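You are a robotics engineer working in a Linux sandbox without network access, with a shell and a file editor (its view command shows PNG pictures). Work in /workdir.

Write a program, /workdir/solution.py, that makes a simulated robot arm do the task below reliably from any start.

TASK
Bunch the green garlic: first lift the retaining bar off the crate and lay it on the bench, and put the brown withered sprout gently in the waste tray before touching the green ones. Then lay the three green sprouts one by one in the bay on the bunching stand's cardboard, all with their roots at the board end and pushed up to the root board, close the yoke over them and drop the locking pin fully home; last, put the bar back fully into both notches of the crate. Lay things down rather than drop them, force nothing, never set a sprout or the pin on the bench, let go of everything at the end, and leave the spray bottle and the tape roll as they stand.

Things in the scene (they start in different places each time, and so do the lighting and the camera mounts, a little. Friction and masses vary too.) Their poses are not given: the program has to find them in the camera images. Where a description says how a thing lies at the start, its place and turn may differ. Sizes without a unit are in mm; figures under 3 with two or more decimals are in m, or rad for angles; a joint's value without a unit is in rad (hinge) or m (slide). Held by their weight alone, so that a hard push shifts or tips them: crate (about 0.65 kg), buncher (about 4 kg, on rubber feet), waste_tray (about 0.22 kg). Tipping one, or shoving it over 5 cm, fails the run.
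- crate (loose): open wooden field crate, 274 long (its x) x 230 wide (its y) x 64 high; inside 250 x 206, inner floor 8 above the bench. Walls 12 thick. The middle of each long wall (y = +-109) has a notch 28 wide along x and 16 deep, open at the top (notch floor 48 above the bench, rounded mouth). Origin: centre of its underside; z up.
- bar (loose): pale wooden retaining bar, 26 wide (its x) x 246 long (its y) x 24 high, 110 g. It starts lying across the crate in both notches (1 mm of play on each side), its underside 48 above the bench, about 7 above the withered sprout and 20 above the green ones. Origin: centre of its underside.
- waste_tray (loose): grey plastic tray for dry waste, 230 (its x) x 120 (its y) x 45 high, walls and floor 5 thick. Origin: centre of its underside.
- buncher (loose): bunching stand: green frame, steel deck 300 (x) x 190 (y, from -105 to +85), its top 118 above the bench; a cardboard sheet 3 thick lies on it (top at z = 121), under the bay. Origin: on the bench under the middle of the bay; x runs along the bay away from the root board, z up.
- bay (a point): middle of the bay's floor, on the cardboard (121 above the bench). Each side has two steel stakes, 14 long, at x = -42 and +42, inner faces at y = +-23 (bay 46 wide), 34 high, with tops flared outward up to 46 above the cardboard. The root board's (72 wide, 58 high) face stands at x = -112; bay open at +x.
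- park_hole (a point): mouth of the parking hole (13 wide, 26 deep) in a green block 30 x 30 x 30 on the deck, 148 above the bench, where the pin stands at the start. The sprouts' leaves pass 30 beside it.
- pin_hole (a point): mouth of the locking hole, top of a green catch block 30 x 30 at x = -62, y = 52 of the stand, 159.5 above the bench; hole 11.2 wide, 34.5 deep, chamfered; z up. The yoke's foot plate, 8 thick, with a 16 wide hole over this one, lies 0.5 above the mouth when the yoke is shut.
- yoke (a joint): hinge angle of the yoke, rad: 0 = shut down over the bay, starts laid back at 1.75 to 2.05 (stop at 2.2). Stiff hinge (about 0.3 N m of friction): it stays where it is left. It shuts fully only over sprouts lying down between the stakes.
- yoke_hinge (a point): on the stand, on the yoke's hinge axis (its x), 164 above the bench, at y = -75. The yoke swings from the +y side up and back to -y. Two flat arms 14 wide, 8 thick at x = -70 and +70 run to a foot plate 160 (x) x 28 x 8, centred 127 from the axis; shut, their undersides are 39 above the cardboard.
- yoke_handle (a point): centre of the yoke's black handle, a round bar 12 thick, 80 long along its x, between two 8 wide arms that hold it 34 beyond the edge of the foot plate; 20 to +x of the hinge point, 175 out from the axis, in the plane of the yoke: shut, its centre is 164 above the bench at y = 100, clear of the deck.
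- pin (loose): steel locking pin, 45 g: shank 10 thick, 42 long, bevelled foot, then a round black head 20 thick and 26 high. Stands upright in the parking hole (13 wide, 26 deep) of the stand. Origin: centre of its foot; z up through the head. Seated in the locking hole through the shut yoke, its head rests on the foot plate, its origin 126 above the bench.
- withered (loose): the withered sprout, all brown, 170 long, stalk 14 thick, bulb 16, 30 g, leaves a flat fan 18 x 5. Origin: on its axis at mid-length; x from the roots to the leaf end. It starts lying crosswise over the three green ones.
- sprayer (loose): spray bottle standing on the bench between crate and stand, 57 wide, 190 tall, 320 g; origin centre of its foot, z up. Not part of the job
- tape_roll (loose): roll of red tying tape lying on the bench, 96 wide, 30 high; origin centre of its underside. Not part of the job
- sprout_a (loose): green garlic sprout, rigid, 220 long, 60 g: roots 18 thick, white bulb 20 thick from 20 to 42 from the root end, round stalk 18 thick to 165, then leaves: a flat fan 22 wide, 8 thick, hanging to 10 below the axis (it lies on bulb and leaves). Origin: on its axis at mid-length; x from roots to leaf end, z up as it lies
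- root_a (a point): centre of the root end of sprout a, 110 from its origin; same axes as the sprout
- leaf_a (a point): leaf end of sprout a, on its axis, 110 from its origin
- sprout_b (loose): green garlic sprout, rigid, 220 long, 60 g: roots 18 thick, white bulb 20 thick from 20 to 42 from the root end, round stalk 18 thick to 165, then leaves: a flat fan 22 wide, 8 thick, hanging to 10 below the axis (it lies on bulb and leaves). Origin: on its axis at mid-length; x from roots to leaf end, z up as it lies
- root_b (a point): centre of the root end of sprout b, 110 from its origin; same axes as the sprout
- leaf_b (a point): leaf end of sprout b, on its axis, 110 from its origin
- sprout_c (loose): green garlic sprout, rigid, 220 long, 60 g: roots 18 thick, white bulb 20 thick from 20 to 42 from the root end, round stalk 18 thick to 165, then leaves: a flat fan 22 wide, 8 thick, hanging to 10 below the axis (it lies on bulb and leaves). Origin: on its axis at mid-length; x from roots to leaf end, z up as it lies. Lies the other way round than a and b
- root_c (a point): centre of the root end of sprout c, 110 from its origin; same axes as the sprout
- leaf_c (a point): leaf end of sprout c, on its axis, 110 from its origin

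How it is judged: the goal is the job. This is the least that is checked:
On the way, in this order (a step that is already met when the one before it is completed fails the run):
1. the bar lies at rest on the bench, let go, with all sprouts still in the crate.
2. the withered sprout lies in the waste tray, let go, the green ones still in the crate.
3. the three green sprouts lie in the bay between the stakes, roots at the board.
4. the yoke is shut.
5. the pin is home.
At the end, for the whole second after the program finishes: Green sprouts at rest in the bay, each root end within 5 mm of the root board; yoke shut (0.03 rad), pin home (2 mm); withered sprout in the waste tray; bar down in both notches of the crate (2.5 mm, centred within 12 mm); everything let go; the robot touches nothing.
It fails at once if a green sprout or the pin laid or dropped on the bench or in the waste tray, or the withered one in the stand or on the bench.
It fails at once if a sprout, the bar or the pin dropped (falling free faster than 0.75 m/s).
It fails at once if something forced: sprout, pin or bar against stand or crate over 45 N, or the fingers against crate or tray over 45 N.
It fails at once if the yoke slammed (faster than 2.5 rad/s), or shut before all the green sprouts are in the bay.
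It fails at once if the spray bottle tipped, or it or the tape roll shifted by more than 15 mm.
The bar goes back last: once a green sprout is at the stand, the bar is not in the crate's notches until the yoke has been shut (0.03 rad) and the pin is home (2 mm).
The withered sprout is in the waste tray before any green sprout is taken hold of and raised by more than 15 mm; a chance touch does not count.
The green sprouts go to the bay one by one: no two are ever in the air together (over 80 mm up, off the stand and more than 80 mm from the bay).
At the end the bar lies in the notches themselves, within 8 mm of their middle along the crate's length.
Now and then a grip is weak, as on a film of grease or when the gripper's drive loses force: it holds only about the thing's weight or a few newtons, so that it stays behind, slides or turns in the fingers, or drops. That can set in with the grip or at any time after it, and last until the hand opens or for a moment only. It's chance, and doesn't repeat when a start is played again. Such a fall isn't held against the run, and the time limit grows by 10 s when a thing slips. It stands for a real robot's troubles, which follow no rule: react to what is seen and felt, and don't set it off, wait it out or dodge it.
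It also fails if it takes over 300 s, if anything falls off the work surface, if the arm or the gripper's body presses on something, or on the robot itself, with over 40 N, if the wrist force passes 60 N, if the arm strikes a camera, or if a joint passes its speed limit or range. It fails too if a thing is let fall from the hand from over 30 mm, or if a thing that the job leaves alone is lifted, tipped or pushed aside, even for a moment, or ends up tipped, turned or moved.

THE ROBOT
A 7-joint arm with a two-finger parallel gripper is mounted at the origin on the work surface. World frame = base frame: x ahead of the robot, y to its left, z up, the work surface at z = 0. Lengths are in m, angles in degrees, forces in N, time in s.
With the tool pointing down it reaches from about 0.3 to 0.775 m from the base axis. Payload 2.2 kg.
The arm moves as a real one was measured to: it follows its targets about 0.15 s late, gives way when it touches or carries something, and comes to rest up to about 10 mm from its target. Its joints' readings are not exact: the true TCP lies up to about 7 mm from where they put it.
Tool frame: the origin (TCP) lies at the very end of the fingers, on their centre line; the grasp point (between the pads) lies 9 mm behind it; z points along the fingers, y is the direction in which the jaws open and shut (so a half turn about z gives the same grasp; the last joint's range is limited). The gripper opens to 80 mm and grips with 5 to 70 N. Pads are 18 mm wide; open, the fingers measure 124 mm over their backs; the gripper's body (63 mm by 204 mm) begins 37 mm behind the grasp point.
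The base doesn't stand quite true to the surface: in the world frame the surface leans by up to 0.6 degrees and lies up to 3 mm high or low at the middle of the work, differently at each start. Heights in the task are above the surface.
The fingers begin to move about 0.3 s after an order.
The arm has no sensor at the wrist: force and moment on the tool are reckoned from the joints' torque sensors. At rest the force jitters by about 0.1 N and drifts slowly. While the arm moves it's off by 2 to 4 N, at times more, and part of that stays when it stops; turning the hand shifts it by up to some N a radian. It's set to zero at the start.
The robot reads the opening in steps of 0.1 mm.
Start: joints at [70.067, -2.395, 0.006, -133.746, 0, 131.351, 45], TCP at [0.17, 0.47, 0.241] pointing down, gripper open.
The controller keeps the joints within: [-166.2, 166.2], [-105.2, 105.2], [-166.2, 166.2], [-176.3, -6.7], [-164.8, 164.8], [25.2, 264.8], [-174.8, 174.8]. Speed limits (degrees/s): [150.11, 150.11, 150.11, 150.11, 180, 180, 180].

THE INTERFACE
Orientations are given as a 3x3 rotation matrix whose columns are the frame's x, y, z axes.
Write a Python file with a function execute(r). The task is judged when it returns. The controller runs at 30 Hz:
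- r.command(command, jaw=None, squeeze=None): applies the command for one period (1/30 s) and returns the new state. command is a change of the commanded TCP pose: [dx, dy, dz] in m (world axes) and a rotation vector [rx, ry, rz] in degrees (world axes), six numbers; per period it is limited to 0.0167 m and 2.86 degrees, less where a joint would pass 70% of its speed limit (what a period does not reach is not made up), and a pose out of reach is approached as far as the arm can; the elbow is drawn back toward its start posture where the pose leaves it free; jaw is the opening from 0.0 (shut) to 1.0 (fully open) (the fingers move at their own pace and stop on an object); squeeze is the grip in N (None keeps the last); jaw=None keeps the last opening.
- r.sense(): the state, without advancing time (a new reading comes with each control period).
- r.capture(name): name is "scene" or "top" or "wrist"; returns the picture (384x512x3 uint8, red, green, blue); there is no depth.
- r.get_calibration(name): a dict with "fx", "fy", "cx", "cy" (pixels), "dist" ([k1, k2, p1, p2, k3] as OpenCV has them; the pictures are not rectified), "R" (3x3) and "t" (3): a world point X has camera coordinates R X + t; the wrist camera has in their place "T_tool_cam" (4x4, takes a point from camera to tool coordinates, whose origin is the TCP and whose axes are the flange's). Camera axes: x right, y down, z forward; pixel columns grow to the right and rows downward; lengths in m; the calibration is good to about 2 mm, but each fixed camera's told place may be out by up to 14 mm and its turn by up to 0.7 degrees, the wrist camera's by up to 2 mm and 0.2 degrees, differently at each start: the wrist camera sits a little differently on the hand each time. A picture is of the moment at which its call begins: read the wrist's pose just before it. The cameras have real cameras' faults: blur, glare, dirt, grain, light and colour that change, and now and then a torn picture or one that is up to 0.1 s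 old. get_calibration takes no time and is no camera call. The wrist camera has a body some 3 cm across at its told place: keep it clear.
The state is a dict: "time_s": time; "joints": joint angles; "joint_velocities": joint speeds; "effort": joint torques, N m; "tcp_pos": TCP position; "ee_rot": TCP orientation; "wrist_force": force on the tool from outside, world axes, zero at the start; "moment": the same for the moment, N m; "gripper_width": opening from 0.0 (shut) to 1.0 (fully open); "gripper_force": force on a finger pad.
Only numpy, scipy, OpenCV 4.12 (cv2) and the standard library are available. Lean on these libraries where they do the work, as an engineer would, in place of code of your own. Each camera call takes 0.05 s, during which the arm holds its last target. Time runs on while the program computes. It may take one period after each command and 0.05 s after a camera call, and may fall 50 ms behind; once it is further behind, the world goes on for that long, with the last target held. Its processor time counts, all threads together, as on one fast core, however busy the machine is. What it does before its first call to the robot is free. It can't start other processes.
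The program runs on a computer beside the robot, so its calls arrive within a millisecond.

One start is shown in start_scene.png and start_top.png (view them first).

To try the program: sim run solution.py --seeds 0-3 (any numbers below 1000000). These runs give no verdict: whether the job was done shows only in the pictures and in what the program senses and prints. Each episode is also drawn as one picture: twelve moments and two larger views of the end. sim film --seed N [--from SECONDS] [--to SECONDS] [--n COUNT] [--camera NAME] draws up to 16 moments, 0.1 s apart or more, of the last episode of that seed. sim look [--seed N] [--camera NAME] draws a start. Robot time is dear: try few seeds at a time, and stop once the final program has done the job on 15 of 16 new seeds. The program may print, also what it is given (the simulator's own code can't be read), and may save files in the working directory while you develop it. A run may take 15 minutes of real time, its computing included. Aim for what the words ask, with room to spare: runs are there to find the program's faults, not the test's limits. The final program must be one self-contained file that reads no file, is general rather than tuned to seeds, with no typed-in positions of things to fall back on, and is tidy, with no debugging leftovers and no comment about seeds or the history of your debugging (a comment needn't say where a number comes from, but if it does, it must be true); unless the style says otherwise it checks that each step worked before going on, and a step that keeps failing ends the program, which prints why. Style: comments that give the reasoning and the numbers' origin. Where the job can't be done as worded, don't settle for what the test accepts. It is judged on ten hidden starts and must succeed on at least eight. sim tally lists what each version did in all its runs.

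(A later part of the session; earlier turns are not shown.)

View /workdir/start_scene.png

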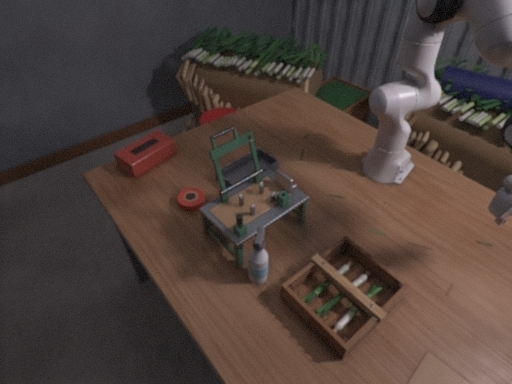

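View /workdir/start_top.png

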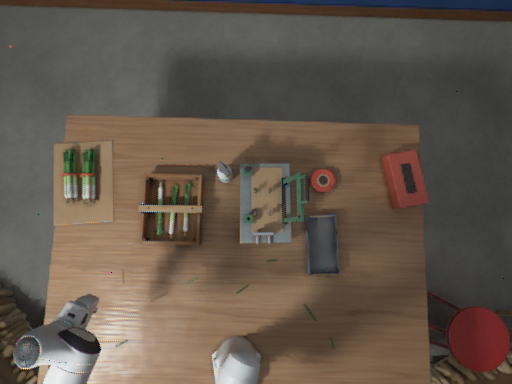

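```bash
cd /workdir; cat > solution.py <<'E'
"""Bunch the green garlic.

The top camera says roughly where things are. The wrist camera then fits edge models of
them, whose sizes come from the task text unless marked "measured" (from pictures). The same
fits calibrate the joints' zero errors and the camera's seat. Every move is checked against
a box model of arm and scene, everything is laid down by touch, and every step is looked at
afterwards and done again if it did not work.

Lengths are in mm and angles in degrees; only Arm talks to the robot in metres.
"""

from collections import deque, namedtuple
from itertools import product

import cv2
import numpy as np
from numpy.linalg import inv, norm
from scipy.optimize import least_squares
from scipy.spatial.transform import Rotation


class Failed(Exception):
    """A step cannot be done; ends the program."""


class Retry(Exception):
    """A try at a step went wrong in a way that another try may mend."""


# ------------------------------------------------------------------------------------------
# Poses (4x4 matrices)
# ------------------------------------------------------------------------------------------

X, Y, Z = np.eye(3)
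DOWN = np.diag([1.0, -1.0, -1.0, 1.0])  # tool pointing down, its x (the camera's side) ahead


def turn(vector):
    return Rotation.from_rotvec(vector, degrees=True).as_matrix()


def turn_of(R):
    return Rotation.from_matrix(R).as_rotvec(degrees=True)


def pose(p=(0, 0, 0), R=np.eye(3)):
    T = np.eye(4)
    T[:3, :3], T[:3, 3] = R, p
    return T


def at(x=0.0, y=0.0, z=0.0, yaw=0.0):
    return pose((x, y, z), turn(yaw * Z))


def spin(vector):
    return pose(R=turn(vector))


def shifted(T, vector):
    return pose(vector) @ T


def nudge(six):
    return pose(six[:3], turn(six[3:]))


def gap(A, B):
    """Shift and turn, in world axes, that take pose B to pose A."""
    return np.r_[A[:3, 3] - B[:3, 3], turn_of(A[:3, :3] @ B[:3, :3].T)]


def moved(T, six):
    return pose(T[:3, 3] + six[:3], turn(six[3:]) @ T[:3, :3])


def apply(T, points):
    return np.asarray(points, float) @ T[:3, :3].T + T[:3, 3]


def unit(v):
    return v / (norm(v, axis=-1, keepdims=True) + 1e-12)


def wrap(angle):
    return (angle + 180) % 360 - 180


def yaw_of(T):
    return np.degrees(np.arctan2(T[1, 0], T[0, 0]))


def slope_of(T):
    """How steeply a pose's x axis rises."""
    return np.degrees(np.arcsin(T[2, 0]))


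def upright(T):
    return at(*T[:3, 3], yaw_of(T))


def hand(x=0.0, y=0.0, z=0.0, yaw=0.0, lean=0.0, pitch=0.0, depth=0.0):
    """Tool pose that has the point (x, y, z) `depth` behind its fingertips.

    From pointing down, the hand is turned by yaw, then leant towards +x (pitch) and +y (lean).
    """
    return at(x, y, z) @ spin(-lean * X) @ spin(pitch * Y) @ at(yaw=yaw) @ DOWN @ at(z=depth)


def to_numbers(T):
    """Tool pose as place, tilt (2) and yaw, in which moves are interpolated.

    The yaw is unwrapped about the middle of the last joint's range (45 degrees from the
    arm's own direction), so that a half turn always goes the way that this joint allows.
    """
    axis = np.cross(Z, -T[:3, 2])
    tilt = unit(axis) * np.degrees(np.arctan2(norm(axis), -T[2, 2]))
    middle = np.degrees(np.arctan2(T[1, 3], T[0, 3])) + 45
    return np.r_[T[:3, 3], tilt[:2], middle + wrap(yaw_of(spin(-tilt) @ T) - middle)]


def from_numbers(n):
    return at(*n[:3]) @ spin([n[3], n[4], 0]) @ at(yaw=n[5]) @ DOWN


# ------------------------------------------------------------------------------------------
# Shapes of the things
# ------------------------------------------------------------------------------------------


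class Shape:
    """A thing as points on its edges (to be seen) and boxes (that hide and obstruct)."""

    def __init__(self, spacing=5.0):
        self.spacing = spacing
        # One row per edge point: place (3), direction of the edge (3), radius. A radius
        # other than 0 marks the outline of a rod, whose place depends on the viewer.
        self.edges = np.zeros((0, 7))
        self.boxes = []  # (pose, half sizes)

    def line(self, a, b, radius=0.0):
        a, b = np.array(a, float), np.array(b, float)
        n = max(2, int(norm(b - a) / self.spacing))
        points = a + np.outer((np.arange(n) + 0.5) / n, b - a)
        rows = np.c_[points, np.tile([*unit(b - a), radius], (n, 1))]
        self.edges = np.vstack([self.edges, rows])
        return self

    def rim(self, xs, ys, z):
        for x in xs:
            self.line((x, ys[0], z), (x, ys[1], z))
        for y in ys:
            self.line((xs[0], y, z), (xs[1], y, z))
        return self

    def ring(self, centre, radius, n=16):
        points = circle(radius, 0, n)
        rows = np.c_[points + centre, np.cross(Z, points) / radius, np.zeros(n)]
        self.edges = np.vstack([self.edges, rows])
        return self

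    def solid(self, *spans):
        spans = np.array(spans, float)
        self.boxes.append((pose(spans.mean(1)), np.ptp(spans, axis=1) / 2))
        return self

    def block(self, xs, ys, zs):
        for x, y in product(xs, ys):
            self.line((x, y, zs[0]), (x, y, zs[1]))
        return self.rim(xs, ys, zs[0]).rim(xs, ys, zs[1]).solid(xs, ys, zs)

    def rod(self, a, b, radius):
        """A round rod along one of the axes; its box is the one inscribed in it."""
        pad = 0.7 * radius * np.equal(a, b)
        self.solid(*zip(np.minimum(a, b) - pad, np.maximum(a, b) + pad))
        return self.line(a, b, radius).line(a, b, -radius)

    def placed(self, T):
        new, e = Shape(self.spacing), self.edges
        new.edges = np.c_[apply(T, e[:, :3]), e[:, 3:6] @ T[:3, :3].T, e[:, 6]]
        new.boxes = [(T @ B, half) for B, half in self.boxes]
        return new

    def __add__(self, other):
        new = Shape(self.spacing)
        new.edges, new.boxes = np.vstack([self.edges, other.edges]), self.boxes + other.boxes
        return new


def patch(xs, ys, z):
    return np.array([(x, y, z) for x, y in product(xs, ys)], float)


def circle(radius, z, n=12):
    a = np.arange(n) * 2 * np.pi / n
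    return np.c_[radius * np.cos(a), radius * np.sin(a), np.full(n, z)]


def stand_shape():
    """Measured: cardboard, board's thickness, parking place, hinge rod, posts and legs."""
    s = Shape(6).rim((-150, 150), (-105, 85), 118).solid((-150, 150), (-105, 85), (110, 118))
    s.rim((-112, 132), (-78, 42), 121)
    s.spacing = 4
    s.block((-120.5, -112), (-36, 36), (121, 179)).solid((-150, -120), (-24, 24), (118, 150))
    s.block((-77, -47), (37, 67), (118, 159.5))
    s.block((100, 130), (40, 70), (118, 148))
    s.rod((-85, -75, 164), (85, -75, 164), 6.8)
    for side in (-1, 1):
        s.solid((side * 59, side * 81), (-87, -70), (118, 160))
        for y in (-28, 28):
            s.solid((side * 35, side * 49), (y - 5, y + 5), (121, 167))
        for y in (-92, 72):
            s.solid((side * 125, side * 148), (y - 11, y + 11), (0, 110))
    return s


def yoke_shape():
    """About its hinge, shut."""
    s = Shape(4).block((-80, 80), (113, 141), (-4, 4)).rod((-20, 175, 0), (60, 175, 0), 6)
    for x in (-70, 70):
        s.block((x - 7, x + 7), (8, 113), (-4, 4))
    for x in (-20, 60):
        s.block((x - 4, x + 4), (141, 178), (-4, 4))
    return s.ring((-62, 127, 4), 8, 24)


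def crate_shape():
    s = Shape(6).rim((-125, 125), (-103, 103), 8)
    for side in (-1, 1):
        s.solid((side * 125, side * 137), (-115, 115), (0, 64))
        s.solid((-137, 137), (side * 103, side * 115), (0, 48))
        s.line((side * 125, -90, 64), (side * 125, 90, 64))
        s.line((side * 137, -115, 64), (side * 137, 115, 64))
        for end in (-1, 1):
            s.solid((end * 14, end * 137), (side * 103, side * 115), (48, 64))
            s.line((end * 20, side * 103, 64), (end * 112, side * 103, 64))
            s.line((end * 20, side * 115, 64), (end * 137, side * 115, 64))
    return s


def tray_shape():
    s = Shape(6).rim((-115, 115), (-60, 60), 45).rim((-110, 110), (-55, 55), 45)
    for side in (-1, 1):
        s.solid((side * 110, side * 115), (-60, 60), (0, 45))
        s.solid((-115, 115), (side * 55, side * 60), (0, 45))
    return s


def bottle_shape():
    """Measured, but for width and height. The nozzle points along -x."""
    s = Shape(3).rod((0, 0, 5), (0, 0, 100), 28.5).block((-38, 20), (-10, 10), (170, 190))
    s.solid((-15, 15), (-15, 15), (100, 170)).solid((-36, 0), (-6, 6), (130, 170))
    return s


def sprout_shape():
    """Measured: the white runs from x = -90 to -36, the pale green to 0, the green to 61."""
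    s = Shape(4).rod((-66, 0, 0), (58, 0, 0), 9).rod((-82, 0, 0), (-68, 0, 0), 10)
    s.solid((-110, -82), (-6, 6), (-6, 6)).solid((58, 110), (-11, 11), (-10, -2))
    s.spacing = 1.2
    for x in (-36, 0):
        s.line((x, -5, 8.5), (x, 5, 8.5))
    return s


def fingertip_shape():
    """Measured: the black pads' edges on the open fingers, in tool axes."""
    s = Shape(1)
    for k in (-1, 1):
        s.line((8.7, k * 41.5, -4.35), (8.7, k * 49, -4.35))
        s.line((-8.7, k * 41.5, -18.65), (-8.7, k * 48, -18.65))
        s.line((7, k * 48.85, -18), (-7, k * 48.85, -18))
        for y in (49.45, 54.5):
            s.line((8.7, k * y, -4), (8.7, k * y, -17))
    return s


STAND, YOKE, CRATE, TRAY = stand_shape(), yoke_shape(), crate_shape(), tray_shape()
BOTTLE, SPROUT, FINGERTIPS = bottle_shape(), sprout_shape(), fingertip_shape()
BAR = Shape(5).block((-13, 13), (-123, 123), (0, 24))
PIN = Shape(1.5).rod((0, 0, 2), (0, 0, 42), 5).rod((0, 0, 42), (0, 0, 68), 10)
PIN.ring((0, 0, 68), 10, 32)
WITHERED = Shape(3).rod((-45, 0, 0), (45, 0, 0), 7).solid((-85, 85), (-4, 4), (-4, 4))

NOTCHES = at(z=48)  # the bar's place in the crate
HINGE = at(0, -75, 164)  # on the stand, as are the next two
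PARKED = at(115, 55, 122)
HOME = at(-62, 52, 126)


def fingers(opening):
    """The two fingers in tool axes: 14 thick at the tip (measured), 22 further up."""
    s = Shape()
    for k in (-1, 1):
        inner = k * opening / 2
        s.solid((-9, 9), (inner, inner + k * 14), (-18, -1))
        s.solid((-10.5, 10.5), (inner + k * 6, inner + k * 22), (-46, -18))
    return s


# ------------------------------------------------------------------------------------------
# Seeing
# ------------------------------------------------------------------------------------------


def hidden(points, eye, boxes):
    """Which points have one of the boxes between them and the eye (slab test)."""
    out = np.zeros(len(points), bool)
    for B, half in boxes:
        start = (points - B[:3, 3]) @ B[:3, :3]
        ray = (eye - points) @ B[:3, :3] + 1e-9
        # The boxes are shrunk a little so that none hides its own front edges.
        a, b = (-(half - 0.3) - start) / ray, ((half - 0.3) - start) / ray
        enter, leave = np.minimum(a, b).max(1), np.maximum(a, b).min(1)
        out |= (enter < leave) & (leave > 0) & (enter < 1)
    return out


def sample(image, uv):
    uv = np.asarray(uv, np.float32)
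    found = cv2.remap(image, uv.reshape(len(uv), -1, 2), None, cv2.INTER_LINEAR)
    return found.reshape(uv.shape[:-1] + image.shape[2:])


class View:
    """A picture with its edges and colours, the camera's pose T and what blocks the view."""

    def __init__(self, picture, lens, T, boxes=()):
        self.T, self.boxes = T, list(boxes)
        self.focal = np.array([lens["fx"], lens["fy"]])
        self.centre = np.array([lens["cx"], lens["cy"]])
        self.dist = np.array(lens["dist"], float)
        self.size = np.array(picture.shape[1::-1])
        rgb = cv2.GaussianBlur(picture.astype(np.float32), (0, 0), 0.8)

        # Edges in brightness and in two colour differences (noisier, so smoothed more).
        mix = np.float32([[1 / 3, 1 / 3, 1 / 3], [1.5, -1.5, 0], [0.6, 0.6, -1.2]])
        planes = cv2.transform(rgb, mix)
        planes[..., 1:] = cv2.GaussianBlur(planes[..., 1:], (0, 0), 1.0)
        # Dividing by the brightness round about lets edges in shadow count as well.
        light = cv2.GaussianBlur(planes[..., 0], (0, 0), 4) + 30
        gx, gy = (cv2.Sobel(planes, -1, *d) for d in ((1, 0), (0, 1)))
        self.tensor = cv2.merge([cv2.transform(g, np.ones((1, 3), np.float32)) / light**2
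                                 for g in (gx * gx, gx * gy, gy * gy)])
        self.energy = self.tensor[..., 0] + self.tensor[..., 2]
        # Most of a picture is wood grain and noise: that sets what counts as an edge.
        self.grain = max(4 * float(np.median(self.energy[::4, ::4])), 0.02)

        # Colours, 0..1, against the reddest half of the picture. That half is always wood,
        # so the colour of the light cancels.
        log = np.log(cv2.GaussianBlur(rgb, (0, 0), 0.8) + 8)
        red, yellow = log[..., 0] - log[..., 1], log[..., 1] - log[..., 2]
        wood = red[::4, ::4] >= np.median(red[::4, ::4])
        red, yellow, bright = (m - np.median(m[::4, ::4][wood]) for m in (red, yellow, log[..., 1]))
        self.grey = np.clip(-(red + yellow) / 0.3, 0, 1)
        self.green = np.clip((yellow - red) / 0.3, 0, 1)
        self.pale = np.clip(bright / 0.5, 0, 1)

    @property
    def eye(self):
        return self.T[:3, 3]

    def project(self, points):
        p = (points - self.eye) @ self.T[:3, :3]
        depth = np.maximum(p[..., 2], 1.0)
        # The lens polynomial folds back far outside the picture, hence the clip.
        x, y = np.clip(p[..., 0] / depth, -1.1, 1.1), np.clip(p[..., 1] / depth, -0.9, 0.9)
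        k1, k2, p1, p2, k3 = self.dist
        r = x * x + y * y
        gain = 1 + r * (k1 + r * (k2 + r * k3))
        u = x * gain + 2 * p1 * x * y + p2 * (r + 2 * x * x)
        v = y * gain + 2 * p2 * x * y + p1 * (r + 2 * y * y)
        return np.stack([u, v], -1) * self.focal + self.centre

    def sees(self, points, boxes=()):
        uv = self.project(points)
        inside = ((uv > 3) & (uv < self.size - 4)).all(1)
        return inside & ~hidden(points, self.eye, self.boxes + list(boxes))

    def outline(self, shape, T, others=()):
        """The visible edge points of a shape at T, and the edges' normals in the picture."""
        shape = shape.placed(T)
        points, along, radius = shape.edges[:, :3], shape.edges[:, 3:6], shape.edges[:, 6:]
        points = points + radius * unit(np.cross(along, self.eye - points))
        keep = self.sees(points, shape.boxes + list(others))
        points, along = points[keep], along[keep]
        tangent = unit(self.project(points + along) - self.project(points))
        return points, tangent[:, ::-1] * [1, -1]

    def edge_field(self, blur):
        """Edge strength (0..1) times (cos 2a, sin 2a), a being the gradient's direction."""
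        xx, xy, yy = cv2.split(self.tensor)
        field = cv2.merge([xx - yy, 2 * xy]) / (self.energy + self.grain)[..., None]
        # Taking off the wide mean cancels the wood grain, which all runs one way.
        return cv2.GaussianBlur(field, (0, 0), blur) - cv2.blur(field, (25, 25))

    def nearest_edges(self, uv, normal, reach):
        """Offset (pixels along the normal) and weight of the best edge within reach."""
        steps = np.arange(-reach - 0.5, reach + 0.6, 0.5)
        t = sample(self.tensor, uv[:, None] + steps[:, None] * normal[:, None])
        nx, ny = normal[:, :1], normal[:, 1:]
        across = np.maximum(t[..., 0] * nx**2 + 2 * t[..., 1] * nx * ny + t[..., 2] * ny**2, 0)
        worth = (across / (t[..., 0] + t[..., 2] + self.grain)) ** 2
        peak = (across[:, 1:-1] >= across[:, :-2]) & (across[:, 1:-1] > across[:, 2:])
        merit = peak * worth[:, 1:-1] * np.exp(-((steps[1:-1] / reach) ** 2))
        rows, best = np.arange(len(uv)), merit.argmax(1) + 1
        # The peak is placed between whole pixels by a parabola one pixel to each side.
        left, mid, right = (np.sqrt(across[rows, np.clip(best + k, 0, len(steps) - 1)])
                            for k in (-2, 0, 2))
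        shift = 0.5 * (left - right) / np.minimum(left - 2 * mid + right, -1e-6)
        return steps[best] + np.clip(shift, -0.5, 0.5), worth[rows, best] * (merit.max(1) > 0)


# quality: the share (0..1) of the visible outline that lies on a clear edge.
# information: inverse covariance of the pose, in the shape's own axes.
Fit = namedtuple("Fit", "T quality information")


def fit(views, shape, start, slack, reaches=(5, 4, 3, 2, 2), others=()):
    """Pull a shape onto the pictures' edges, by robust least squares.

    slack: how far the start may be out (3 lengths, 3 angles, in the shape's own axes).
    reaches: how many pixels to look for an edge, round by round.
    """
    T, x, slack = start, np.zeros(6), np.maximum(slack, 1e-3)
    for reach in reaches:
        found = []
        for view in views:
            points, normal = view.outline(shape, T, others)
            if len(points) == 0:
                continue
            uv, axes = view.project(points), T[:3, :3].T
            moves = [*axes] + [np.radians(np.cross(a, points - T[:3, 3])) for a in axes]
            slope = [((view.project(points + 0.1 * m) - uv) * normal).sum(1) / 0.1 for m in moves]
            found.append(np.column_stack([*slope, *view.nearest_edges(uv, normal, reach)]))
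        if sum(map(len, found)) < 8:
            return Fit(start, 0.0, np.zeros((6, 6)))
        found = np.vstack(found)
        slope, offset, worth = found[:, :6], found[:, 6], found[:, 7]
        step = np.zeros(6)
        for scale in (reach, reach / 2, reach / 4, reach / 4):
            weighted = slope.T * worth / (1 + ((offset - slope @ step) / scale) ** 2) ** 1.5
            step = np.linalg.solve(weighted @ slope + np.diag(slack**-2.0),
                                   weighted @ offset - x / slack**2)
        x = x + step
        T = start @ nudge(x)
    quality = np.mean(worth * np.exp(-(((offset - slope @ step) / 1.2) ** 2)))
    return Fit(T, float(quality), weighted @ slope)


def best_fit(views, shape, starts, slack, **options):
    return max((fit(views, shape, T, slack, **options) for T in starts), key=lambda f: f.quality)


def search(view, shape, T, span, step, yaws, tints=(), others=(), count=1):
    """Slide and turn a shape about T; returns the best `count` (score, pose) that lie apart.

    span: half widths of the search along T's x and y.
    tints: (colour map, points of the shape that should show that colour, weight).
    The picture is laid flat onto the plane of each height, where a slide is a plain shift.
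    """
    n = np.ceil(np.array(span) / step).astype(int)
    margin = int((norm(shape.edges[:, :2], axis=1).max() + 50) / step)
    gx, gy = (np.arange(-k - margin, k + margin + 1) * step for k in n)
    grid = np.stack(np.broadcast_arrays(gx[:, None], gy[None], 0.0), -1)
    pixel = norm(view.eye - T[:3, 3]) / view.focal[0]
    maps = [*cv2.split(view.edge_field(max(0.7, 0.8 * step / pixel)))] + [t[0] for t in tints]
    planes, flat = {}, {}

    def window(index, point):
        level = round(point[2] / 4) * 4
        if level not in planes:
            planes[level] = view.project(apply(T, grid + level * Z)).astype(np.float32)
        if (index, level) not in flat:
            flat[index, level] = sample(maps[index], planes[level])
        i, j = np.round(point[:2] / step).astype(int) + margin
        return flat[index, level][i:i + 2 * n[0] + 1, j:j + 2 * n[1] + 1]

    scores = np.zeros((len(yaws), *(2 * n + 1)), np.float32)
    for score, yaw in zip(scores, yaws):
        points, normal = view.outline(shape, T @ at(yaw=yaw), others)
        every = len(points) // 150 + 1
        points, normal = apply(inv(T), points[::every]), normal[::every].astype(np.float32)
        for point, (nx, ny) in zip(points, normal):
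            score += (nx * nx - ny * ny) * window(0, point) + 2 * nx * ny * window(1, point)
        score /= max(len(points), 1)
        for index, (_, spots, weight) in enumerate(tints, 2):
            for point in apply(at(yaw=yaw), spots):
                score += weight / len(spots) * window(index, point)

    found, places = [], grid[margin:-margin, margin:-margin]
    for _ in range(count):
        k, i, j = np.unravel_index(scores.argmax(), scores.shape)
        best = at(*places[i, j], yaws[k])
        found.append((float(scores[k, i, j]), T @ best))
        # Only sprouts are sought several at a time: strike out the strip along this one.
        scores[:, np.abs(apply(inv(best), places)[..., 1]) < 15] = -9
    return found


def tray_tints(grey):
    along = range(-100, 101, 25)
    outside = np.vstack([patch((-135, 135), (-30, 0, 30), 44), patch(along, (-80, 80), 44)])
    return [(grey, patch(along, (-45, 0, 45), 32), 0.6), (grey, outside, -0.4)]


def sprout_tints(view):
    white, green = patch(range(-84, -39, 7), (-4, 4), 4), patch(range(6, 97, 10), (-4, 4), 4)
    beyond = patch((-118, -104, 118, 126), (0,), 0)
    return [(view.green, green, 0.5), (view.green, white, -0.3),
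            (view.pale * view.grey, white, 0.4), (np.maximum(view.green, view.grey), beyond, -0.15)]


def overview(view):
    """Rough poses of stand, crate, tray and bottle from the top camera.

    The search covers the arm's reach ahead of it, with the things facing it within 20 degrees.
    """
    middle, span, yaws = at(x=520), (220, 450), np.arange(-21, 22, 3)
    along, grey = range(-100, 101, 25), view.grey.copy()

    def find(name, shape, tints, least, yaws=yaws, middle=middle, span=span):
        score, T = search(view, shape, middle, span, 5, yaws, tints)[0]
        if score < least:  # about half of what each scores in the poorest light tried
            raise Failed(f"the top camera does not show the {name}")
        return T

    def strike_out(T, xs, ys, zs):
        corners = view.project(apply(T, list(product(xs, ys, zs))))
        cv2.fillConvexPoly(grey, cv2.convexHull(corners.astype(np.int32)), 0)

    deck = np.vstack([patch(along, [70], 118), patch((-135, 141), (-70, -40, 0, 40), 118)])
    stand = find("stand", STAND, [(grey, deck, 0.4), (grey, patch(along, (-40, 0), 121), -0.4)], 0.25)
    crate = find("crate", CRATE + BAR.placed(NOTCHES),
                 [(view.green, patch((-70, -40, 40, 70), range(-50, 51, 10), 20), 0.4),
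                  (view.pale, patch([0], along, 72), 0.2)], 0.2)
    strike_out(stand, (-155, 155), (-110, 90), (112, 165))
    strike_out(crate, (-137, 137), (-115, 115), (64,))
    tray = find("waste tray", TRAY, tray_tints(grey), 0.35)
    strike_out(tray, (-125, 125), (-70, 70), (0, 45))
    bottle = find("spray bottle", BOTTLE,
                  [(grey, np.vstack([circle(8, 110), circle(20, 110)]), 1.5),
                   (grey, circle(60, 110), -1.0)], 0.6,
                  [0], pose((stand[:3, 3] + crate[:3, 3]) / 2), (280, 160))
    return stand, crate, tray, bottle


# ------------------------------------------------------------------------------------------
# The arm
# ------------------------------------------------------------------------------------------

# The joint limits are a Franka FR3's, and its published link sizes (a, d, alpha) reproduce
# the reported TCP.
LINKS = [at(x=a) @ spin(alpha * X) @ at(z=d) for a, d, alpha in (
    (0, 333, 0), (0, 0, -90), (0, 316, 90), (82.5, 0, 90), (-82.5, 384, -90), (0, 0, 90), (88, 0, 90))]
TOOL = at(z=219.4, yaw=-45)
# The task's joint limits less 5 degrees; the elbow also stays well short of stretched.
LOWEST = np.array([-161, -100, -161, -171, -160, 30, -170])
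HIGHEST = np.array([161, 100, 161, -45, 160, 260, 170])


def frames(joints):
    """Poses of the seven links and the tool."""
    T, out = np.eye(4), []
    for link, c, s in zip(LINKS, np.cos(np.radians(joints)), np.sin(np.radians(joints))):
        T = T @ link @ np.array([[c, -s, 0, 0], [s, c, 0, 0], [0, 0, 1, 0], [0, 0, 0, 1]])
        out.append(T)
    return np.array(out + [T @ TOOL])


def jacobian(F):
    """Tool motion (mm, degrees) per degree of each joint."""
    axes = F[:7, :3, 2]
    return np.vstack([np.radians(np.cross(axes, F[7, :3, 3] - F[:7, :3, 3])).T, axes.T])


def posture(T):
    """Link poses for a tool pose, with the elbow upright as the controller keeps it, or None."""
    n = to_numbers(T)
    bearing = np.degrees(np.arctan2(n[1], n[0]))
    joints, free = np.array([bearing, 10, 0, -120, 0, 130, 45 + bearing - n[5]]), [0, 1, 3, 4, 5, 6]
    for _ in range(12):
        F = frames(joints)
        error = gap(T, F[7])
        if norm(error) < 1:
            return F if ((joints > LOWEST) & (joints < HIGHEST)).all() else None
        step = np.linalg.lstsq(jacobian(F)[:, free], error, rcond=None)[0]
        joints[free] += step * min(1, 30 / np.abs(step).max())
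    return None


def ease(u):
    u = np.clip(u, 0, 1)
    return u * u * (3 - 2 * u)


class Arm:
    """Moves the tool to within about half a millimetre, by feedback around the soft arm.

    Logged moves fit a spring (750 N/m and 15 N m/rad at the tool, plus one at each joint)
    with dry friction in the joints. The gains below were tuned on that model.
    """

    TOOL_SPRING = np.radians([0.75e-3] * 3 + [15 * np.radians(1) ** 2] * 3) / np.radians(1) ** 2
    JOINT_SPRING = np.radians([40, 30, 50, 25, 35, 25, 10])  # N m per degree
    FRICTION = np.array([1.0, 1.2, 1.0, 0.9, 1.1, 0.8, 0.37])  # N m
    LAG = 5  # periods by which the arm follows its target

    def __init__(self, robot):
        self.robot = robot
        self.zero = np.zeros(7)  # what has to be added to the joints' readings
        self.read(robot.sense())
        self.goal, self.sent = self.T, self.T
        self.trail = deque([self.T] * self.LAG, self.LAG)
        self.trim = np.zeros(6)  # the integral part of the feedback
        self.opening, self.squeeze = 80.0, 20.0
        self.gripped = None  # the opening at which a thing is held
        self.soft = None  # directions (rows) without feedback, since something is touched there

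    def read(self, state):
        self.time, self.joints = state["time_s"], np.array(state["joints"])
        self.speeds = np.array(state["joint_velocities"])
        self.force, self.width = np.array(state["wrist_force"]), 80 * state["gripper_width"]
        self.pad_force = state["gripper_force"]
        self.links = frames(self.joints + self.zero)
        self.T = self.links[7]
        self.misread = inv(self.T) @ frames(self.joints)[7]

    def rezero(self, zero):
        """Take up a new calibration without moving."""
        before = self.T
        self.zero = zero
        self.read(self.robot.sense())
        self.goal = self.goal @ inv(before) @ self.T
        self.trail.extend([self.goal] * self.LAG)

    def step(self, goal):
        """One control period towards a goal; returns how far the tool is off its track."""
        J = jacobian(self.links)
        error = gap(self.trail[0], self.T)
        if self.soft is not None:
            error[:3] -= self.soft.T @ self.soft @ error[:3]
        # Joints that stick while they are off target get a push sized by their friction.
        push = np.tanh(np.linalg.lstsq(J, error, rcond=None)[0] / ([0.27] * 4 + [0.37] * 3))
        stuck = np.exp(-((self.speeds / 0.45) ** 2))
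        give = J @ inv((J.T * self.TOOL_SPRING) @ J + np.diag(self.JOINT_SPRING)) * self.FRICTION
        # At speed the error is mostly lag, which must not wind the integral up.
        pace = gap(goal, self.goal) * 30
        calm = 1 - 0.9 * min(1, max(norm(pace[:3]) / 100, norm(pace[3:]) / 15))
        growth = 0.11 * calm * error + give @ (0.11 * stuck * push)
        if self.soft is not None:
            growth[:3] -= self.soft.T @ self.soft @ growth[:3]
        self.trim = np.clip(self.trim + growth, [-14] * 3 + [-4] * 3, [14] * 3 + [4] * 3)
        extra = self.trim + error * ([0.35] * 3 + [0.7] * 3) + give @ (0.35 * push)

        change = gap(moved(goal @ self.misread, extra), self.sent)
        change /= max(1, norm(change[:3]) / 16, norm(change[3:]) / 2.8)  # the robot's limits
        self.sent, self.goal = moved(self.sent, change), goal
        self.trail.append(goal)
        self.read(self.robot.command([*change[:3] / 1000, *change[3:]], self.opening / 80, self.squeeze))
        if self.gripped is not None and self.width < self.gripped - 5:
            self.gripped = None
            raise Retry("it slipped out of the fingers")
        return error

    def wait(self, seconds):
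        for _ in range(round(seconds * 30)):
            self.step(self.goal)

    def settle(self, within=0.6, seconds=1.6):
        """Hold the goal until the tool is still and on it (mm, and half as many degrees)."""
        good = 0
        for _ in range(round(seconds * 30)):
            error = self.step(self.goal)
            close = max(norm(error[:3]), 2 * norm(error[3:])) < within
            good = good + 1 if close and norm(jacobian(self.links)[:3] @ self.speeds) < 8 else 0
            if good >= 4:
                return

    def move(self, *goals, speed=350):
        """Pass through the goals; each leg starts just before the last one ends."""
        stops = np.array([to_numbers(T) for T in (self.goal, *goals)])
        legs = np.diff(stops, axis=0)
        length, angle = norm(legs[:, :3], axis=1), norm(legs[:, 3:], axis=1)
        # An eased leg peaks at 1.5 times its mean speed; the root holds it to 0.9 m/s2.
        times = np.max([1.5 * length / speed, 1.5 * angle / 75, np.sqrt(6 * length / 900),
                        np.sqrt(6 * angle / 300), np.full(len(legs), 0.1)], axis=0)
        overlap = 0.22 * np.minimum(times[:-1], times[1:]).clip(max=1)
        starts = np.r_[0, np.cumsum(times[:-1] - overlap)]
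        usual = self.force
        for k in range(1, int((starts[-1] + times[-1]) * 30) + 2):
            self.step(from_numbers(stops[0] + ease((k / 30 - starts) / times) @ legs))
            if norm(self.force - usual) > 18:  # far above the reading's errors, far below harm
                self.yield_to_contact()
                raise Retry("the hand ran into something")

    def yield_to_contact(self):
        self.goal, self.trim = self.T, np.zeros(6)
        self.trail.extend([self.goal] * self.LAG)

    def touch(self, direction, distance, force=3.5, speed=22):
        """Creep until something pushes back, `distance` at most; returns whether it did.

        The force reading shifts when the joints start to move, so it is judged against its own
        level some 0.3 s before. The feedback stays off along the direction until firm() is called.
        """
        start, pushes, touched = self.T[:3, 3], [], False
        was_soft = self.soft
        self.soft = direction[None] if was_soft is None else was_soft
        origin, trim = self.goal, self.trim[:3] @ direction
        for k in range(1, int((distance + 25) / speed * 30)):
            self.step(shifted(origin, direction * speed * k / 30))
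            pushes.append(-self.force @ direction)
            gone = (self.T[:3, 3] - start) @ direction
            level = np.median(pushes[:-8][-12:] or pushes[:1])
            touched = pushes[-1] - level > force
            if touched or gone + 0.1 * speed > distance:
                break
        # The goal has run ahead of the tool: bring it back, which takes the load off again.
        ahead = (self.goal[:3, 3] - self.T[:3, 3]) @ direction
        self.goal = shifted(self.goal, -ahead * direction)
        self.trail.extend([self.goal] * self.LAG)
        self.trim[:3] += direction * (trim + max(ahead - 0.17 * speed - force * touched, 0) * 0.5
                                      - self.trim[:3] @ direction)
        self.wait(0.2)
        return touched

    def firm(self):
        """Turn the feedback back on, from where the tool now is."""
        if self.soft is not None:
            off = self.soft.T @ self.soft @ (self.goal[:3, 3] - self.T[:3, 3])
            self.goal, self.soft = shifted(self.goal, -off), None
            self.trim[:3] += off
            self.trail.extend([self.goal] * self.LAG)

    def jaws(self, opening):
        """Set the opening and wait until the fingers have stopped; the arm gives way meanwhile."""
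        self.gripped, self.opening = None, opening
        soft, self.soft = self.soft, np.eye(3)
        widths = []
        for k in range(90):
            self.step(self.goal)
            widths.append(self.width)
            if k > 13 and np.ptp(widths[-4:]) < 0.15:
                break
        self.soft = soft

    def grip(self, size, squeeze):
        self.squeeze = squeeze
        self.jaws(0)
        if abs(self.width - size) > 3.5:
            raise Retry(f"the fingers closed to {self.width:.1f} mm instead of {size}")
        self.gripped = self.width


# ------------------------------------------------------------------------------------------
# Keeping clear
# ------------------------------------------------------------------------------------------

CORNERS = np.array(list(product((-1, 1), repeat=3)))
# Rounded boxes (link, spans of the core, radius). The hand's body and camera are from the task
# text; the rest are a Franka's outer sizes, checked against the fixed cameras' pictures.
ARM_PARTS = [(link, Shape().solid(*spans).boxes[0], radius) for link, spans, radius in (
    (7, ((-28, 28), (-99, 99), (-109, -49)), 3),  # body of the hand
    (7, ((-24, 24), (0, 94), (-144, -118)), 6),  # handle on the last link
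    (7, ((0, 0), (0, 0), (-255, -140)), 46),  # last link and its drive
    (4, ((0, 0), (0, 75), (0, 0)), 55),  # wrist
    (4, ((0, 0), (90, 90), (-160, 0)), 38),  # forearm, which passes to one side
    (4, ((0, 0), (0, 0), (-380, -200)), 60),
)]


def distances(points, poses, halves):
    """Signed distance of every point from every box."""
    local = (points - poses[:, None, :3, 3]) @ poses[:, :3, :3]
    out = np.abs(local) - halves[:, None]
    return norm(np.maximum(out, 0), axis=2) + np.minimum(out.max(2), 0)


class Room:
    """Obstacles, and how near the arm comes to them."""

    def __init__(self, boxes, camera):
        self.camera = (7, (pose(camera), np.zeros(3)), 20)
        self.poses, self.halves = (np.array(column) for column in zip(*boxes))
        wires = []
        for (B, half), axis, a, b in product(boxes, range(3), (-1, 1), (-1, 1)):
            along = np.linspace(-1, 1, int(half[axis] / 5) + 2)
            wires.append(apply(B, np.roll(np.c_[along, 0 * along + a, 0 * along + b], axis, 1) * half))
        self.wires = np.vstack(wires)

    def clearance(self, T, extra=()):
        """Least distance at tool pose T; extra: boxes in tool axes (fingers, a thing held)."""
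        links = posture(T)
        if links is None:
            return -100.0
        parts = ARM_PARTS + [self.camera] + [(7, box, 0) for box in extra]
        poses = np.array([links[link] @ box[0] for link, box, _ in parts])
        halves, radii = np.array([p[1][1] for p in parts]), np.array([p[2] for p in parts])
        near = self.wires[norm(self.wires - links[6, :3, 3], axis=1) < 330]
        corners = (CORNERS * halves[:, None]) @ poses[:, :3, :3].transpose(0, 2, 1) + poses[:, None, :3, 3]
        # Boxes meet edge to edge or corner to face, so these two tests cover it.
        by_edges = (distances(near, poses, halves) - radii[:, None]).min(initial=100)
        by_corners = distances(corners.reshape(-1, 3), self.poses, self.halves) - np.repeat(radii, 8)
        return min(by_edges, by_corners.min())

    def along(self, path, extra=(), enough=-np.inf):
        """Least distance along a path; stops looking once it is below `enough`."""
        least, stops = np.inf, [to_numbers(T) for T in path]
        for a, b in zip(stops, stops[1:]):
            n = int(max(norm((b - a)[:3]) / 18, norm((b - a)[3:]) / 8)) + 1
            for u in np.arange(n, 0, -1) / n:
                least = min(least, self.clearance(from_numbers(a + u * (b - a)), extra))
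                if least < enough:
                    return least
        return least


def choose(options, clearance, wanted, least, what):
    """The first option with the wanted clearance, else the roomiest if it has the least."""
    best, most = None, -np.inf
    for option in options:
        room = clearance(option, most)
        if room >= wanted:
            return option
        if room > most:
            best, most = option, room
    if most < least:
        raise Failed(f"no room to {what} (clearance {most:.0f} mm)")
    return best


#JOB
E
cat > dev/job.py <<'E'
# ------------------------------------------------------------------------------------------
# The job
# ------------------------------------------------------------------------------------------

GOOD = 0.2  # fit quality from which a thing counts as seen; true fits give 0.35 to 0.8
LOCAL = (4, 4, 2, 0.25, 0.25, 0.6)  # slack when a thing that has been found is seen again


class Job:
    def __init__(self, robot):
        self.robot, self.arm = robot, Arm(robot)
        self.lens = robot.get_calibration("wrist")
        told = np.array(self.lens["T_tool_cam"])
        self.mount = pose(1000 * told[:3, 3], told[:3, :3])
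        self.stand = self.crate = self.tray = self.bottle = self.bar = None
        self.yoke = 110.0  # its angle; the middle of the starting range until it has been seen
        self.pin = PARKED  # on the stand
        self.laid = []  # poses, on the stand, of the sprouts in the bay
        self.load = None  # (shape, pose in tool axes) of the thing in the hand

    # ---- looking

    def picture(self, camera):
        """The median of three pictures, which drops a torn or late one and some noise."""
        a, b, c = (self.robot.capture(camera) for _ in range(3))
        return np.maximum(np.minimum(a, b), np.minimum(np.maximum(a, b), c))

    def look(self, within=1.5):
        self.arm.settle(within, 0.9 if within > 1 else 1.6)
        before = np.array(self.robot.sense()["joints"])
        picture = self.picture("wrist")
        self.arm.read(self.robot.sense())
        view = View(picture, self.lens, np.eye(4))
        view.joints, view.opening = (before + self.arm.joints) / 2, self.arm.width
        return self.aim(view)

    def aim(self, view):
        """Give a wrist view its pose, by the present calibration."""
        view.tool = frames(view.joints + self.arm.zero)[7]
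        view.T, view.boxes = view.tool @ self.mount, fingers(view.opening).placed(view.tool).boxes
        return view

    def yoke_pose(self, angle=None):
        return self.stand @ HINGE @ spin((self.yoke if angle is None else angle) * X)

    def boxes(self, but=()):
        """The boxes of everything that stands about."""
        things = {"stand": (STAND, self.stand), "yoke": (YOKE, self.yoke_pose()),
                  "crate": (CRATE, self.crate), "tray": (TRAY, self.tray), "bar": (BAR, self.bar),
                  "bottle": (BOTTLE + ROUND_BOTTLE, self.bottle),
                  "pin": (PIN, None if self.pin is None else self.stand @ self.pin)}
        for k, T in enumerate(self.laid):
            things[k] = SPROUT, self.stand @ T
        return [box for name, (shape, T) in things.items() if T is not None and name not in but
                for box in shape.placed(T).boxes]

    def held_boxes(self):
        return [] if self.load is None else self.load[0].placed(self.load[1]).boxes

    def in_the_way(self, view, *but):
        held = [(view.tool @ B, half) for B, half in self.held_boxes()]
        return self.boxes(but) + held

    def see_stand(self, view):
        """Fit the stand afresh: what is measured close by shares the arm's errors there."""
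        shape = STAND + YOKE.placed(HINGE) if self.yoke == 0 else STAND
        found = fit([view], shape, self.stand, LOCAL, (7, 5, 3, 2, 2),
                    self.in_the_way(view, "stand", "yoke" if self.yoke == 0 else ""))
        if found.quality < GOOD:
            raise Retry("the stand is not where it was")
        self.stand = found.T

    def see_crate(self, view):
        others = self.in_the_way(view, "crate")
        start = search(view, CRATE, self.crate, (12, 12), 1.5, range(-3, 4), others=others)[0][1]
        found = fit([view], CRATE, start, LOCAL, others=others)
        if found.quality < GOOD:
            raise Retry("the crate is not where it was")
        self.crate = found.T

    def see_yoke(self, views, angles):
        found = best_fit(views, YOKE, [self.yoke_pose(a) for a in angles], (0.5, 0.5, 0.5, 2, 0, 0),
                         reaches=(6, 4, 2), others=STAND.placed(self.stand).boxes)
        if found.quality < GOOD:
            raise Retry("the yoke cannot be made out")
        self.yoke = turn_of((inv(self.stand) @ found.T)[:3, :3])[0]

    # ---- moving about

    def room(self, *but):
        return Room(self.boxes(but), self.mount[:3, 3])

    def lookout(self, frame, x, y, z, yaw=0.0):
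        """A pose to look from; far out, the hand leans towards the base to get there."""
        T = frame @ hand(x, y, z, yaw)
        inward = np.cross(unit(T[:3, 3] * [1, 1, 0]), Z)
        for lean in range(0, 36, 5):
            leant = moved(T, np.r_[0, 0, 0, lean * inward])
            if posture(shifted(leant, 20 * unit(T[:3, 3]))) is not None:
                return leant
        raise Failed("a place to look from is out of reach")

    def travel(self, *goals, margin=15):
        """Go through the goals, on each leg straight if that is clear and else over the top."""
        room = self.room()
        extra = fingers(max(self.arm.width, self.arm.opening)).boxes + self.held_boxes()
        path = [self.arm.goal]
        for goal in goals:
            a, b = path[-1], goal
            routes = [[a, b]]
            for z in range(int(min(a[2, 3], b[2, 3])) + 30, 470, 35):
                over = [shifted(T, (z - T[2, 3]) * Z) for T in (a, b) if z > T[2, 3] + 10]
                routes.append([a, *over, b])
            wanted = min(margin, room.clearance(a, extra) - 1, room.clearance(b, extra) - 1)
            path += choose(routes, lambda p, most: room.along(p, extra, min(most, wanted)),
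                           wanted, min(wanted, 3), "move the arm")[1:]
        self.arm.move(*path[1:])

    def take(self, shape, T, size, squeeze):
        """Close on the thing at T. The jaws centre it and square it up."""
        self.arm.grip(size, squeeze)
        self.arm.firm()
        held = inv(self.arm.T) @ T
        held[1, 3] = 0
        across = max((*held[:3, :3].T, *-held[:3, :3].T), key=lambda axis: axis[1])
        square = np.degrees(np.cross(across, Y)) * ([0, 0, 1] if shape in (SPROUT, WITHERED) else 1)
        self.load = shape, pose(held[:3, 3], turn(square) @ held[:3, :3])

    def let_go(self, opening):
        self.arm.jaws(opening)
        self.load = None
        self.arm.firm()

    def rise(self, height, speed=200):
        self.arm.move(shifted(self.arm.goal, height * Z), speed=speed)

    def attempt(self, what, step, tries=4):
        for _ in range(tries):
            try:
                result = step()
                print(f"{self.arm.time:5.1f} s  done: {what}")
                return result
            except Retry as why:
                print(f"{self.arm.time:5.1f} s  trouble with '{what}': {why}")
                self.back_off()
        raise Failed(f"could not {what} in {tries} tries")

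    def back_off(self):
        raise Failed("todo")

    # ---- the survey

    def survey(self):
        """Find everything, and calibrate the arm and the wrist camera on the way."""
        top = self.robot.get_calibration("top")
        self.top = View(self.picture("top"), top, inv(pose(1000 * np.array(top["t"]), top["R"])))
        self.stand, self.crate, self.tray, self.bottle = overview(self.top)

        # The fingertips' place in the picture tells how the camera sits on the hand.
        view = View(self.picture("wrist"), self.lens, self.mount)
        starts = [at(x, y) for x, y in product((-1.5, 1.5), (-1, 2))]
        tips = best_fit([view], FINGERTIPS, starts, (2, 2, 2, 0, 0, 0), reaches=(6, 4, 2, 2))
        if tips.quality > GOOD:
            self.mount = inv(tips.T) @ self.mount

        # Views with the hand turned three ways tell the joints' errors apart. Near the stand
        # they are from 400 up, 55 over the raised yoke.
        shapes = STAND, CRATE + BAR.placed(NOTCHES)
        places, views, sightings = [self.stand, self.crate], [], []
        for k, *spot in ((1, 0, 50, 330, 90), (1, 40, -120, 380, 0), (0, 40, -130, 410, 0),
                         (0, 0, -230, 410, -75), (0, 55, 30, 400, 0), (0, -20, 130, 380, 90)):
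            self.arm.move(self.lookout(upright(places[k]), *spot))
            view = self.look(3)
            views.append(view)
            for k, shape in enumerate(shapes):
                if view.sees(apply(places[k], shape.edges[::5, :3])).mean() < 0.55:
                    continue
                start = search(view, shape, upright(places[k]), (45, 45), 3, np.arange(-6, 7, 1.5))[0][1]
                found = fit([view], shape, start, (10, 10, 10, 2, 2, 3), (6, 5, 4, 3, 2, 2))
                if found.quality > 1.5 * GOOD:
                    sightings.append((k, view.joints, inv(view.T) @ found.T, found.information))
                    places[k] = at(*found.T[:2, 3], 0, yaw_of(found.T))
        if min(sum(s[0] == k for s in sightings) for k in (0, 1)) < 2:
            raise Failed("the wrist camera cannot make out the stand and the crate")
        tray, bottle = (inv(self.stand) @ T for T in (self.tray, self.bottle))
        self.calibrate(places, sightings)
        views = [self.aim(view) for view in views]
        self.bar = self.crate @ NOTCHES
        self.see_yoke(views, range(98, 124, 3))
        self.tray = self.find(views, "tray", TRAY, self.stand @ tray, range(-6, 7, 2),
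                              lambda v: tray_tints(v.grey))
        self.bottle = self.find(views, "bottle", BOTTLE, self.stand @ bottle, range(-180, 180, 10),
                                lambda v: [(v.grey, patch(range(-32, 15, 8), (-5, 5), 188), 0.3)])

    def calibrate(self, places, sightings):
        """Joint zero errors and the poses of stand and crate that best explain all sightings."""
        # No sighting is trusted to better than 0.4 mm and 0.1 degrees, however sharp.
        floor = np.diag([0.4] * 3 + [0.1] * 3) ** 2
        weights = [np.linalg.cholesky(inv(inv(s[3] + 1e-3 * np.eye(6)) + floor)).T for s in sightings]

        def unpack(x):
            # The first joint's error turns the whole world alike, so it does not matter.
            return np.r_[0, x[:6]], [places[0] @ nudge(x[6:12]), places[1] @ nudge(x[12:])]

        def misfit(x):
            zero, things = unpack(x)
            out = [x[:6] / [0.5, 0.5, 0.5, 1, 1, 1.5]]  # the errors' likely sizes
            for (k, joints, seen, _), weight in zip(sightings, weights):
                error = inv(frames(joints + zero)[7] @ self.mount @ seen) @ things[k]
                out.append(weight @ gap(error, np.eye(4)))
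            # Both stand on one flat bench.
            between = gap(inv(things[0]) @ things[1], np.eye(4))
            return np.concatenate(out + [between[2:5] / [0.7, 0.1, 0.1]])

        zero, (self.stand, self.crate) = unpack(least_squares(misfit, np.zeros(18), loss="soft_l1", max_nfev=15).x)
        self.arm.rezero(zero)

    def find(self, views, name, shape, rough, yaws, tints):
        """Refine the top camera's pose of a thing on the bench, in all the survey's views."""
        others, starts = self.boxes([name]), []
        for view in sorted(views, key=lambda v: -len(v.outline(shape, rough, others)[0]))[:3]:
            starts.append(search(view, shape, rough, (30, 30), 2.5, yaws, tints(view), others)[0][1])
        found = best_fit(views, shape, starts, (5, 5, 1, 0, 0, 5), others=others)
        if found.quality < 0.6 * GOOD:
            raise Failed(f"the wrist camera cannot make out the {name}")
        return found.T

    # ---- the bar

    def take_bar(self):
        """Grip the bar in its middle, 14 deep: well above the withered sprout under it."""
        yaw = 90 if self.bar[0, 0] > 0 else -90
        self.arm.opening = 50
        self.travel(self.bar @ hand(0, 0, 140, yaw))
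        view = self.look()
        found = fit([view], BAR, self.bar, (3, 4, 2, 0.3, 0.3, 1), (7, 5, 3, 2, 2), self.boxes(["bar"]))
        if found.quality < GOOD:
            raise Retry("the bar is not where it was")
        self.bar = found.T
        self.arm.move(self.bar @ hand(0, 0, 10, yaw), speed=200)
        self.arm.settle()
        self.take(BAR, self.bar, 26, 35)
        self.bar = None
        self.arm.move(shifted(self.arm.goal, 20 * Z), shifted(self.arm.goal, 55 * Z), speed=70)

    def bar_off(self):
        self.take_bar()
        room, held = self.room(), self.load[1]
        extra = fingers(50).boxes + self.held_boxes()
        spots = sorted(product(range(-290, -160, 20), range(0, 241, 30)), key=lambda p: norm(p))

        def free(spot, _):
            T = self.crate @ at(*spot)
            under = self.top.project(apply(T, patch((-30, 0, 30), range(-140, 141, 20), 0)))
            bare = sample(np.maximum(self.top.grey, self.top.pale), under).mean() < 0.5
            return room.clearance(T @ inv(held), extra) - 20 * (not bare) if norm(T[:2, 3]) > 360 else -100

        spot = self.crate @ at(*choose(spots, free, 25, 3, "lay the bar down"))
        self.travel(shifted(spot, 100 * Z) @ inv(held))
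        self.arm.move(shifted(spot, 10 * Z) @ inv(held))
        if not self.arm.touch(-Z, 22):
            raise Retry("the bar did not meet the bench")
        self.bar = self.arm.T @ held
        self.let_go(50)
        self.rise(110)

    def run(self):
        self.survey()
        self.attempt("lay the bar on the bench", self.bar_off)
        self.travel(self.crate @ hand(0, 20, 200, 90)); self.see_crate(self.look())
        self.travel(self.crate @ hand(0, 0, 120, 90)); self.see_crate(self.look())
        self.travel(self.crate @ hand(30, 0, 220, 0)); self.see_crate(self.look())


ROUND_BOTTLE = sum((Shape().solid((-28.5, 28.5), (-11.8, 11.8), (0, 122)).placed(at(yaw=a)) for a in range(0, 180, 45)), Shape())


def execute(r):
    try:
        Job(r).run()
    except Failed as why:
        print(f"Stopped: {why}")
E
python3 - <<'E'
s=open('/workdir/solution.py').read()
s=s.replace("#JOB\n",open('/workdir/dev/job.py').read())
s=s.replace("""    TOOL_SPRING = np.radians([0.75e-3] * 3 + [15 * np.radians(1) ** 2] * 3) / np.radians(1) ** 2
""","""    TOOL_SPRING = np.r_[[np.degrees(750e-6)] * 3, [np.radians(15)] * 3]  # to go with jacobian()
""")
open('/workdir/solution.py','w').write(s)
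E
cat > dev/rec.py <<'E'
# development wrapper: runs solution.py and records what it saw and did
import pickle,traceback,sys,time
exec(compile(open('/workdir/solution.py').read(),'solution.py','exec'))
np.set_printoptions(precision=2,suppress=True,linewidth=190)
REC=dict(views=[],log=[],fits=[],ev=[]);CUR={}
_vi=View.__init__
def vi(s,p,l,T,boxes=()):
    _vi(s,p,l,T,boxes);s.idx=len(REC['views']);s.picture=p;s.lens=l;s.t=CUR['r'].sense()['time_s'];REC['views'].append(s)
View.__init__=vi
_fit=fit
def fit(views,shape,start,*a,**k):
    f=_fit(views,shape,start,*a,**k);REC['fits'].append(([v.idx for v in views],[v.T for v in views],shape.edges,shape.boxes,start,f.T,f.quality,k.get('others',a[2] if len(a)>2 else ()),sys._getframe(1).f_code.co_name));return f
_bf=best_fit
def best_fit(*a,**k):
    n=len(REC['fits']);f=_bf(*a,**k);b=max(REC['fits'][n:],key=lambda x:x[6]);REC['fits'][n:]=[b[:-1]+(sys._getframe(1).f_code.co_name,)];return f
_st=Arm.step
def st(s,g):
    try: return _st(s,g)
    finally: REC['log'].append((s.time,s.T,g,s.force,s.width,s.pad_force,s.trim.copy(),s.joints,sys._getframe(1).f_code.co_name))
Arm.step=st
def ev(cls,name):
    f=getattr(cls,name)
    def g(s,*a,**k):
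        t=CUR['r'].sense()['time_s'];o=f(s,*a,**k);j=CUR['j']
        REC['ev'].append((name,t,j.arm.time,a if name in('touch','grip') else None,o if name=='touch' else None,j.arm.T,j.arm.width,j.stand,j.crate,j.tray));return o
    setattr(cls,name,g)
for n in('touch','grip','settle'):ev(Arm,n)
_ch=choose
def choose(options,clearance,wanted,least,what):
    seen=[]
    def c(o,m):v=clearance(o,m);seen.append(v);return v
    t=time.process_time();o=_ch(options,c,wanted,least,what);REC.setdefault('ch',[]).append((CUR['j'].arm.time,what,len(seen),max(seen),wanted,time.process_time()-t,o if isinstance(o,tuple) else len(o)));return o
_ji=Job.__init__
def ji(s,r):CUR['j']=s;_ji(s,r)
Job.__init__=ji
_ex=execute
def execute(r):
    CUR['r']=r;tag=int(abs(r.get_calibration('top')['t'][0])*1e6)%100000
    try:_ex(r)
    except Exception:print(traceback.format_exc())
    j=CUR['j'];REC['views']=[dict(picture=v.picture,lens=v.lens,T=v.T,boxes=v.boxes,t=v.t,tool=getattr(v,'tool',None)) for v in REC['views']]
    REC['job']={k:getattr(j,k) for k in('stand','crate','tray','bottle','bar','yoke','mount','laid')};REC['zero']=j.arm.zero
    pickle.dump(REC,open(f'/workdir/dev/d/r_{tag}.pkl','wb'));print('rec',tag,'zero',j.arm.zero,'yoke',j.yoke)
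E
cat > dev/show.py <<'E'
import sys;sys.path[:0]=['/workdir','/workdir/dev'];sys.dont_write_bytecode=True
from solution import *
from v import sheet
import pickle
from kin import plot
np.set_printoptions(precision=1,suppress=True,linewidth=190)
def load(tag):
    R=pickle.load(open(f'/workdir/dev/d/r_{tag}.pkl','rb'));V=[]
    for d in R['views']:
        v=View(d['picture'],d['lens'],d['T'],d['boxes']);v.picture=d['picture'];v.t=d['t'];v.tool=d['tool'];V.append(v)
    return R,V
COL=[(255,0,255),(0,255,255),(255,255,0),(255,0,0),(0,0,255),(255,255,255)]*9
def dots(im,v,s,T,c,sc,others=()):
    for u in (v.project(v.outline(s,T,others)[0])+.5)*sc-.5: cv2.circle(im,tuple((u*16).astype(int).tolist()),10,c,-1,cv2.LINE_AA,4)
def big(v,sc): return cv2.resize(v.picture,None,fx=sc,fy=sc,interpolation=cv2.INTER_CUBIC)
def pics(R,V,idx,sc=1,cols=4,fn='/workdir/m.png'):
    out=[]
    for i in idx:
        v=V[i];im=big(v,sc);k=0;T0=v.T
        for vi,Ts,e,b,st,T,q,oth,nm in R['fits']:
            if i in vi:
                s=Shape();s.edges,s.boxes=e,b;v.T=Ts[vi.index(i)];dots(im,v,s,T,COL[k],sc,oth);cv2.putText(im,f'{nm} {q:.2f}',(5,30+14*k),0,.45,COL[k]);k+=1
        v.T=T0;cv2.putText(im,f'#{i} {v.t:.1f}s',(5,14),0,.5,(255,255,255));out.append(im)
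    sheet(out,fn,cols)
def text(R):
    L=[]
    for vi,Ts,e,b,st,T,q,oth,nm in R['fits']: L.append((R['views'][vi[-1]]['t'],f"  fit {nm} #{vi[-1]} q={q:.2f} d={gap(inv(st)@T,np.eye(4))} p={T[:3,3]}"))
    for n,t0,t1,a,o,T,w,S,C,Tr in R['ev']:
        if n!='settle': L.append((t1,f"{n} {t1-t0:.1f}s {a} {o} w={w:.1f} stand{(inv(S)@T)[:3,3]} crate{(inv(C)@T)[:3,3]}"))
    for c in R.get('ch',[]): L.append((c[0],f"    choose {c[1]} n={c[2]} room={c[3]:.1f}/{c[4]:.0f} cpu={c[5]:.2f} {c[6]}"))
    for t,s in sorted(L,key=lambda a:a[0]):print(f'{t:6.1f}',s)
    print('settles',np.array([e[2]-e[1] for e in R['ev'] if e[0]=='settle']))
def curves(R,a,b):
    L=[l for l in R['log'] if a<=l[0]<=b];G=[l[2] for l in L];G=[G[0]]*5+G
    E=np.array([gap(g,l[1]) for g,l in zip(G,L)]);F=np.array([l[3] for l in L]);Tr=np.array([l[6] for l in L])
    plot([('z',[[l[1][2,3] for l in L],[l[2][2,3] for l in L]]),('err',E[:,:3].clip(-6,6).T),('rot',E[:,3:].clip(-2,2).T),('F',F.T),('trim',Tr[:,:3].T),('w,f',[[l[4] for l in L],[l[5] for l in L]]),('touch',[[l[8]=='touch' for l in L]*np.ones(len(L)),[l[8]=='settle' for l in L]*np.ones(len(L))*.5])],'/workdir/m2.png')
if __name__=='__main__':
    R,V=load(sys.argv[1]);m=sys.argv[2];A=[float(x) for x in sys.argv[3:]]
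    if m=='t':text(R)
    if m=='p':pics(R,V,range(int(A[0]),min(int(A[1]),len(V))))
    if m=='P':pics(R,V,[int(a) for a in A],2,2)
    if m=='c':curves(R,*A)
E
sim run dev/rec.py --seeds 3
```

```text
seed 3: ran (38.07 s, 3.23 s of it while the program computed)
  peaks (forces smoothed over 0.04 s; joint_speed as a share of its limit): {'wrist_N': 5.66, 'joint_speed': 0.41}
  printed:
     30.7 s  done: lay the bar on the bench
    rec 62333 zero [ 0.   -0.58 -0.8  -0.92  1.23  0.19  1.02] yoke 112.90235403763509
seed 3 drawn, picture: /workdir/pics/film_15_3.png
1 run
```

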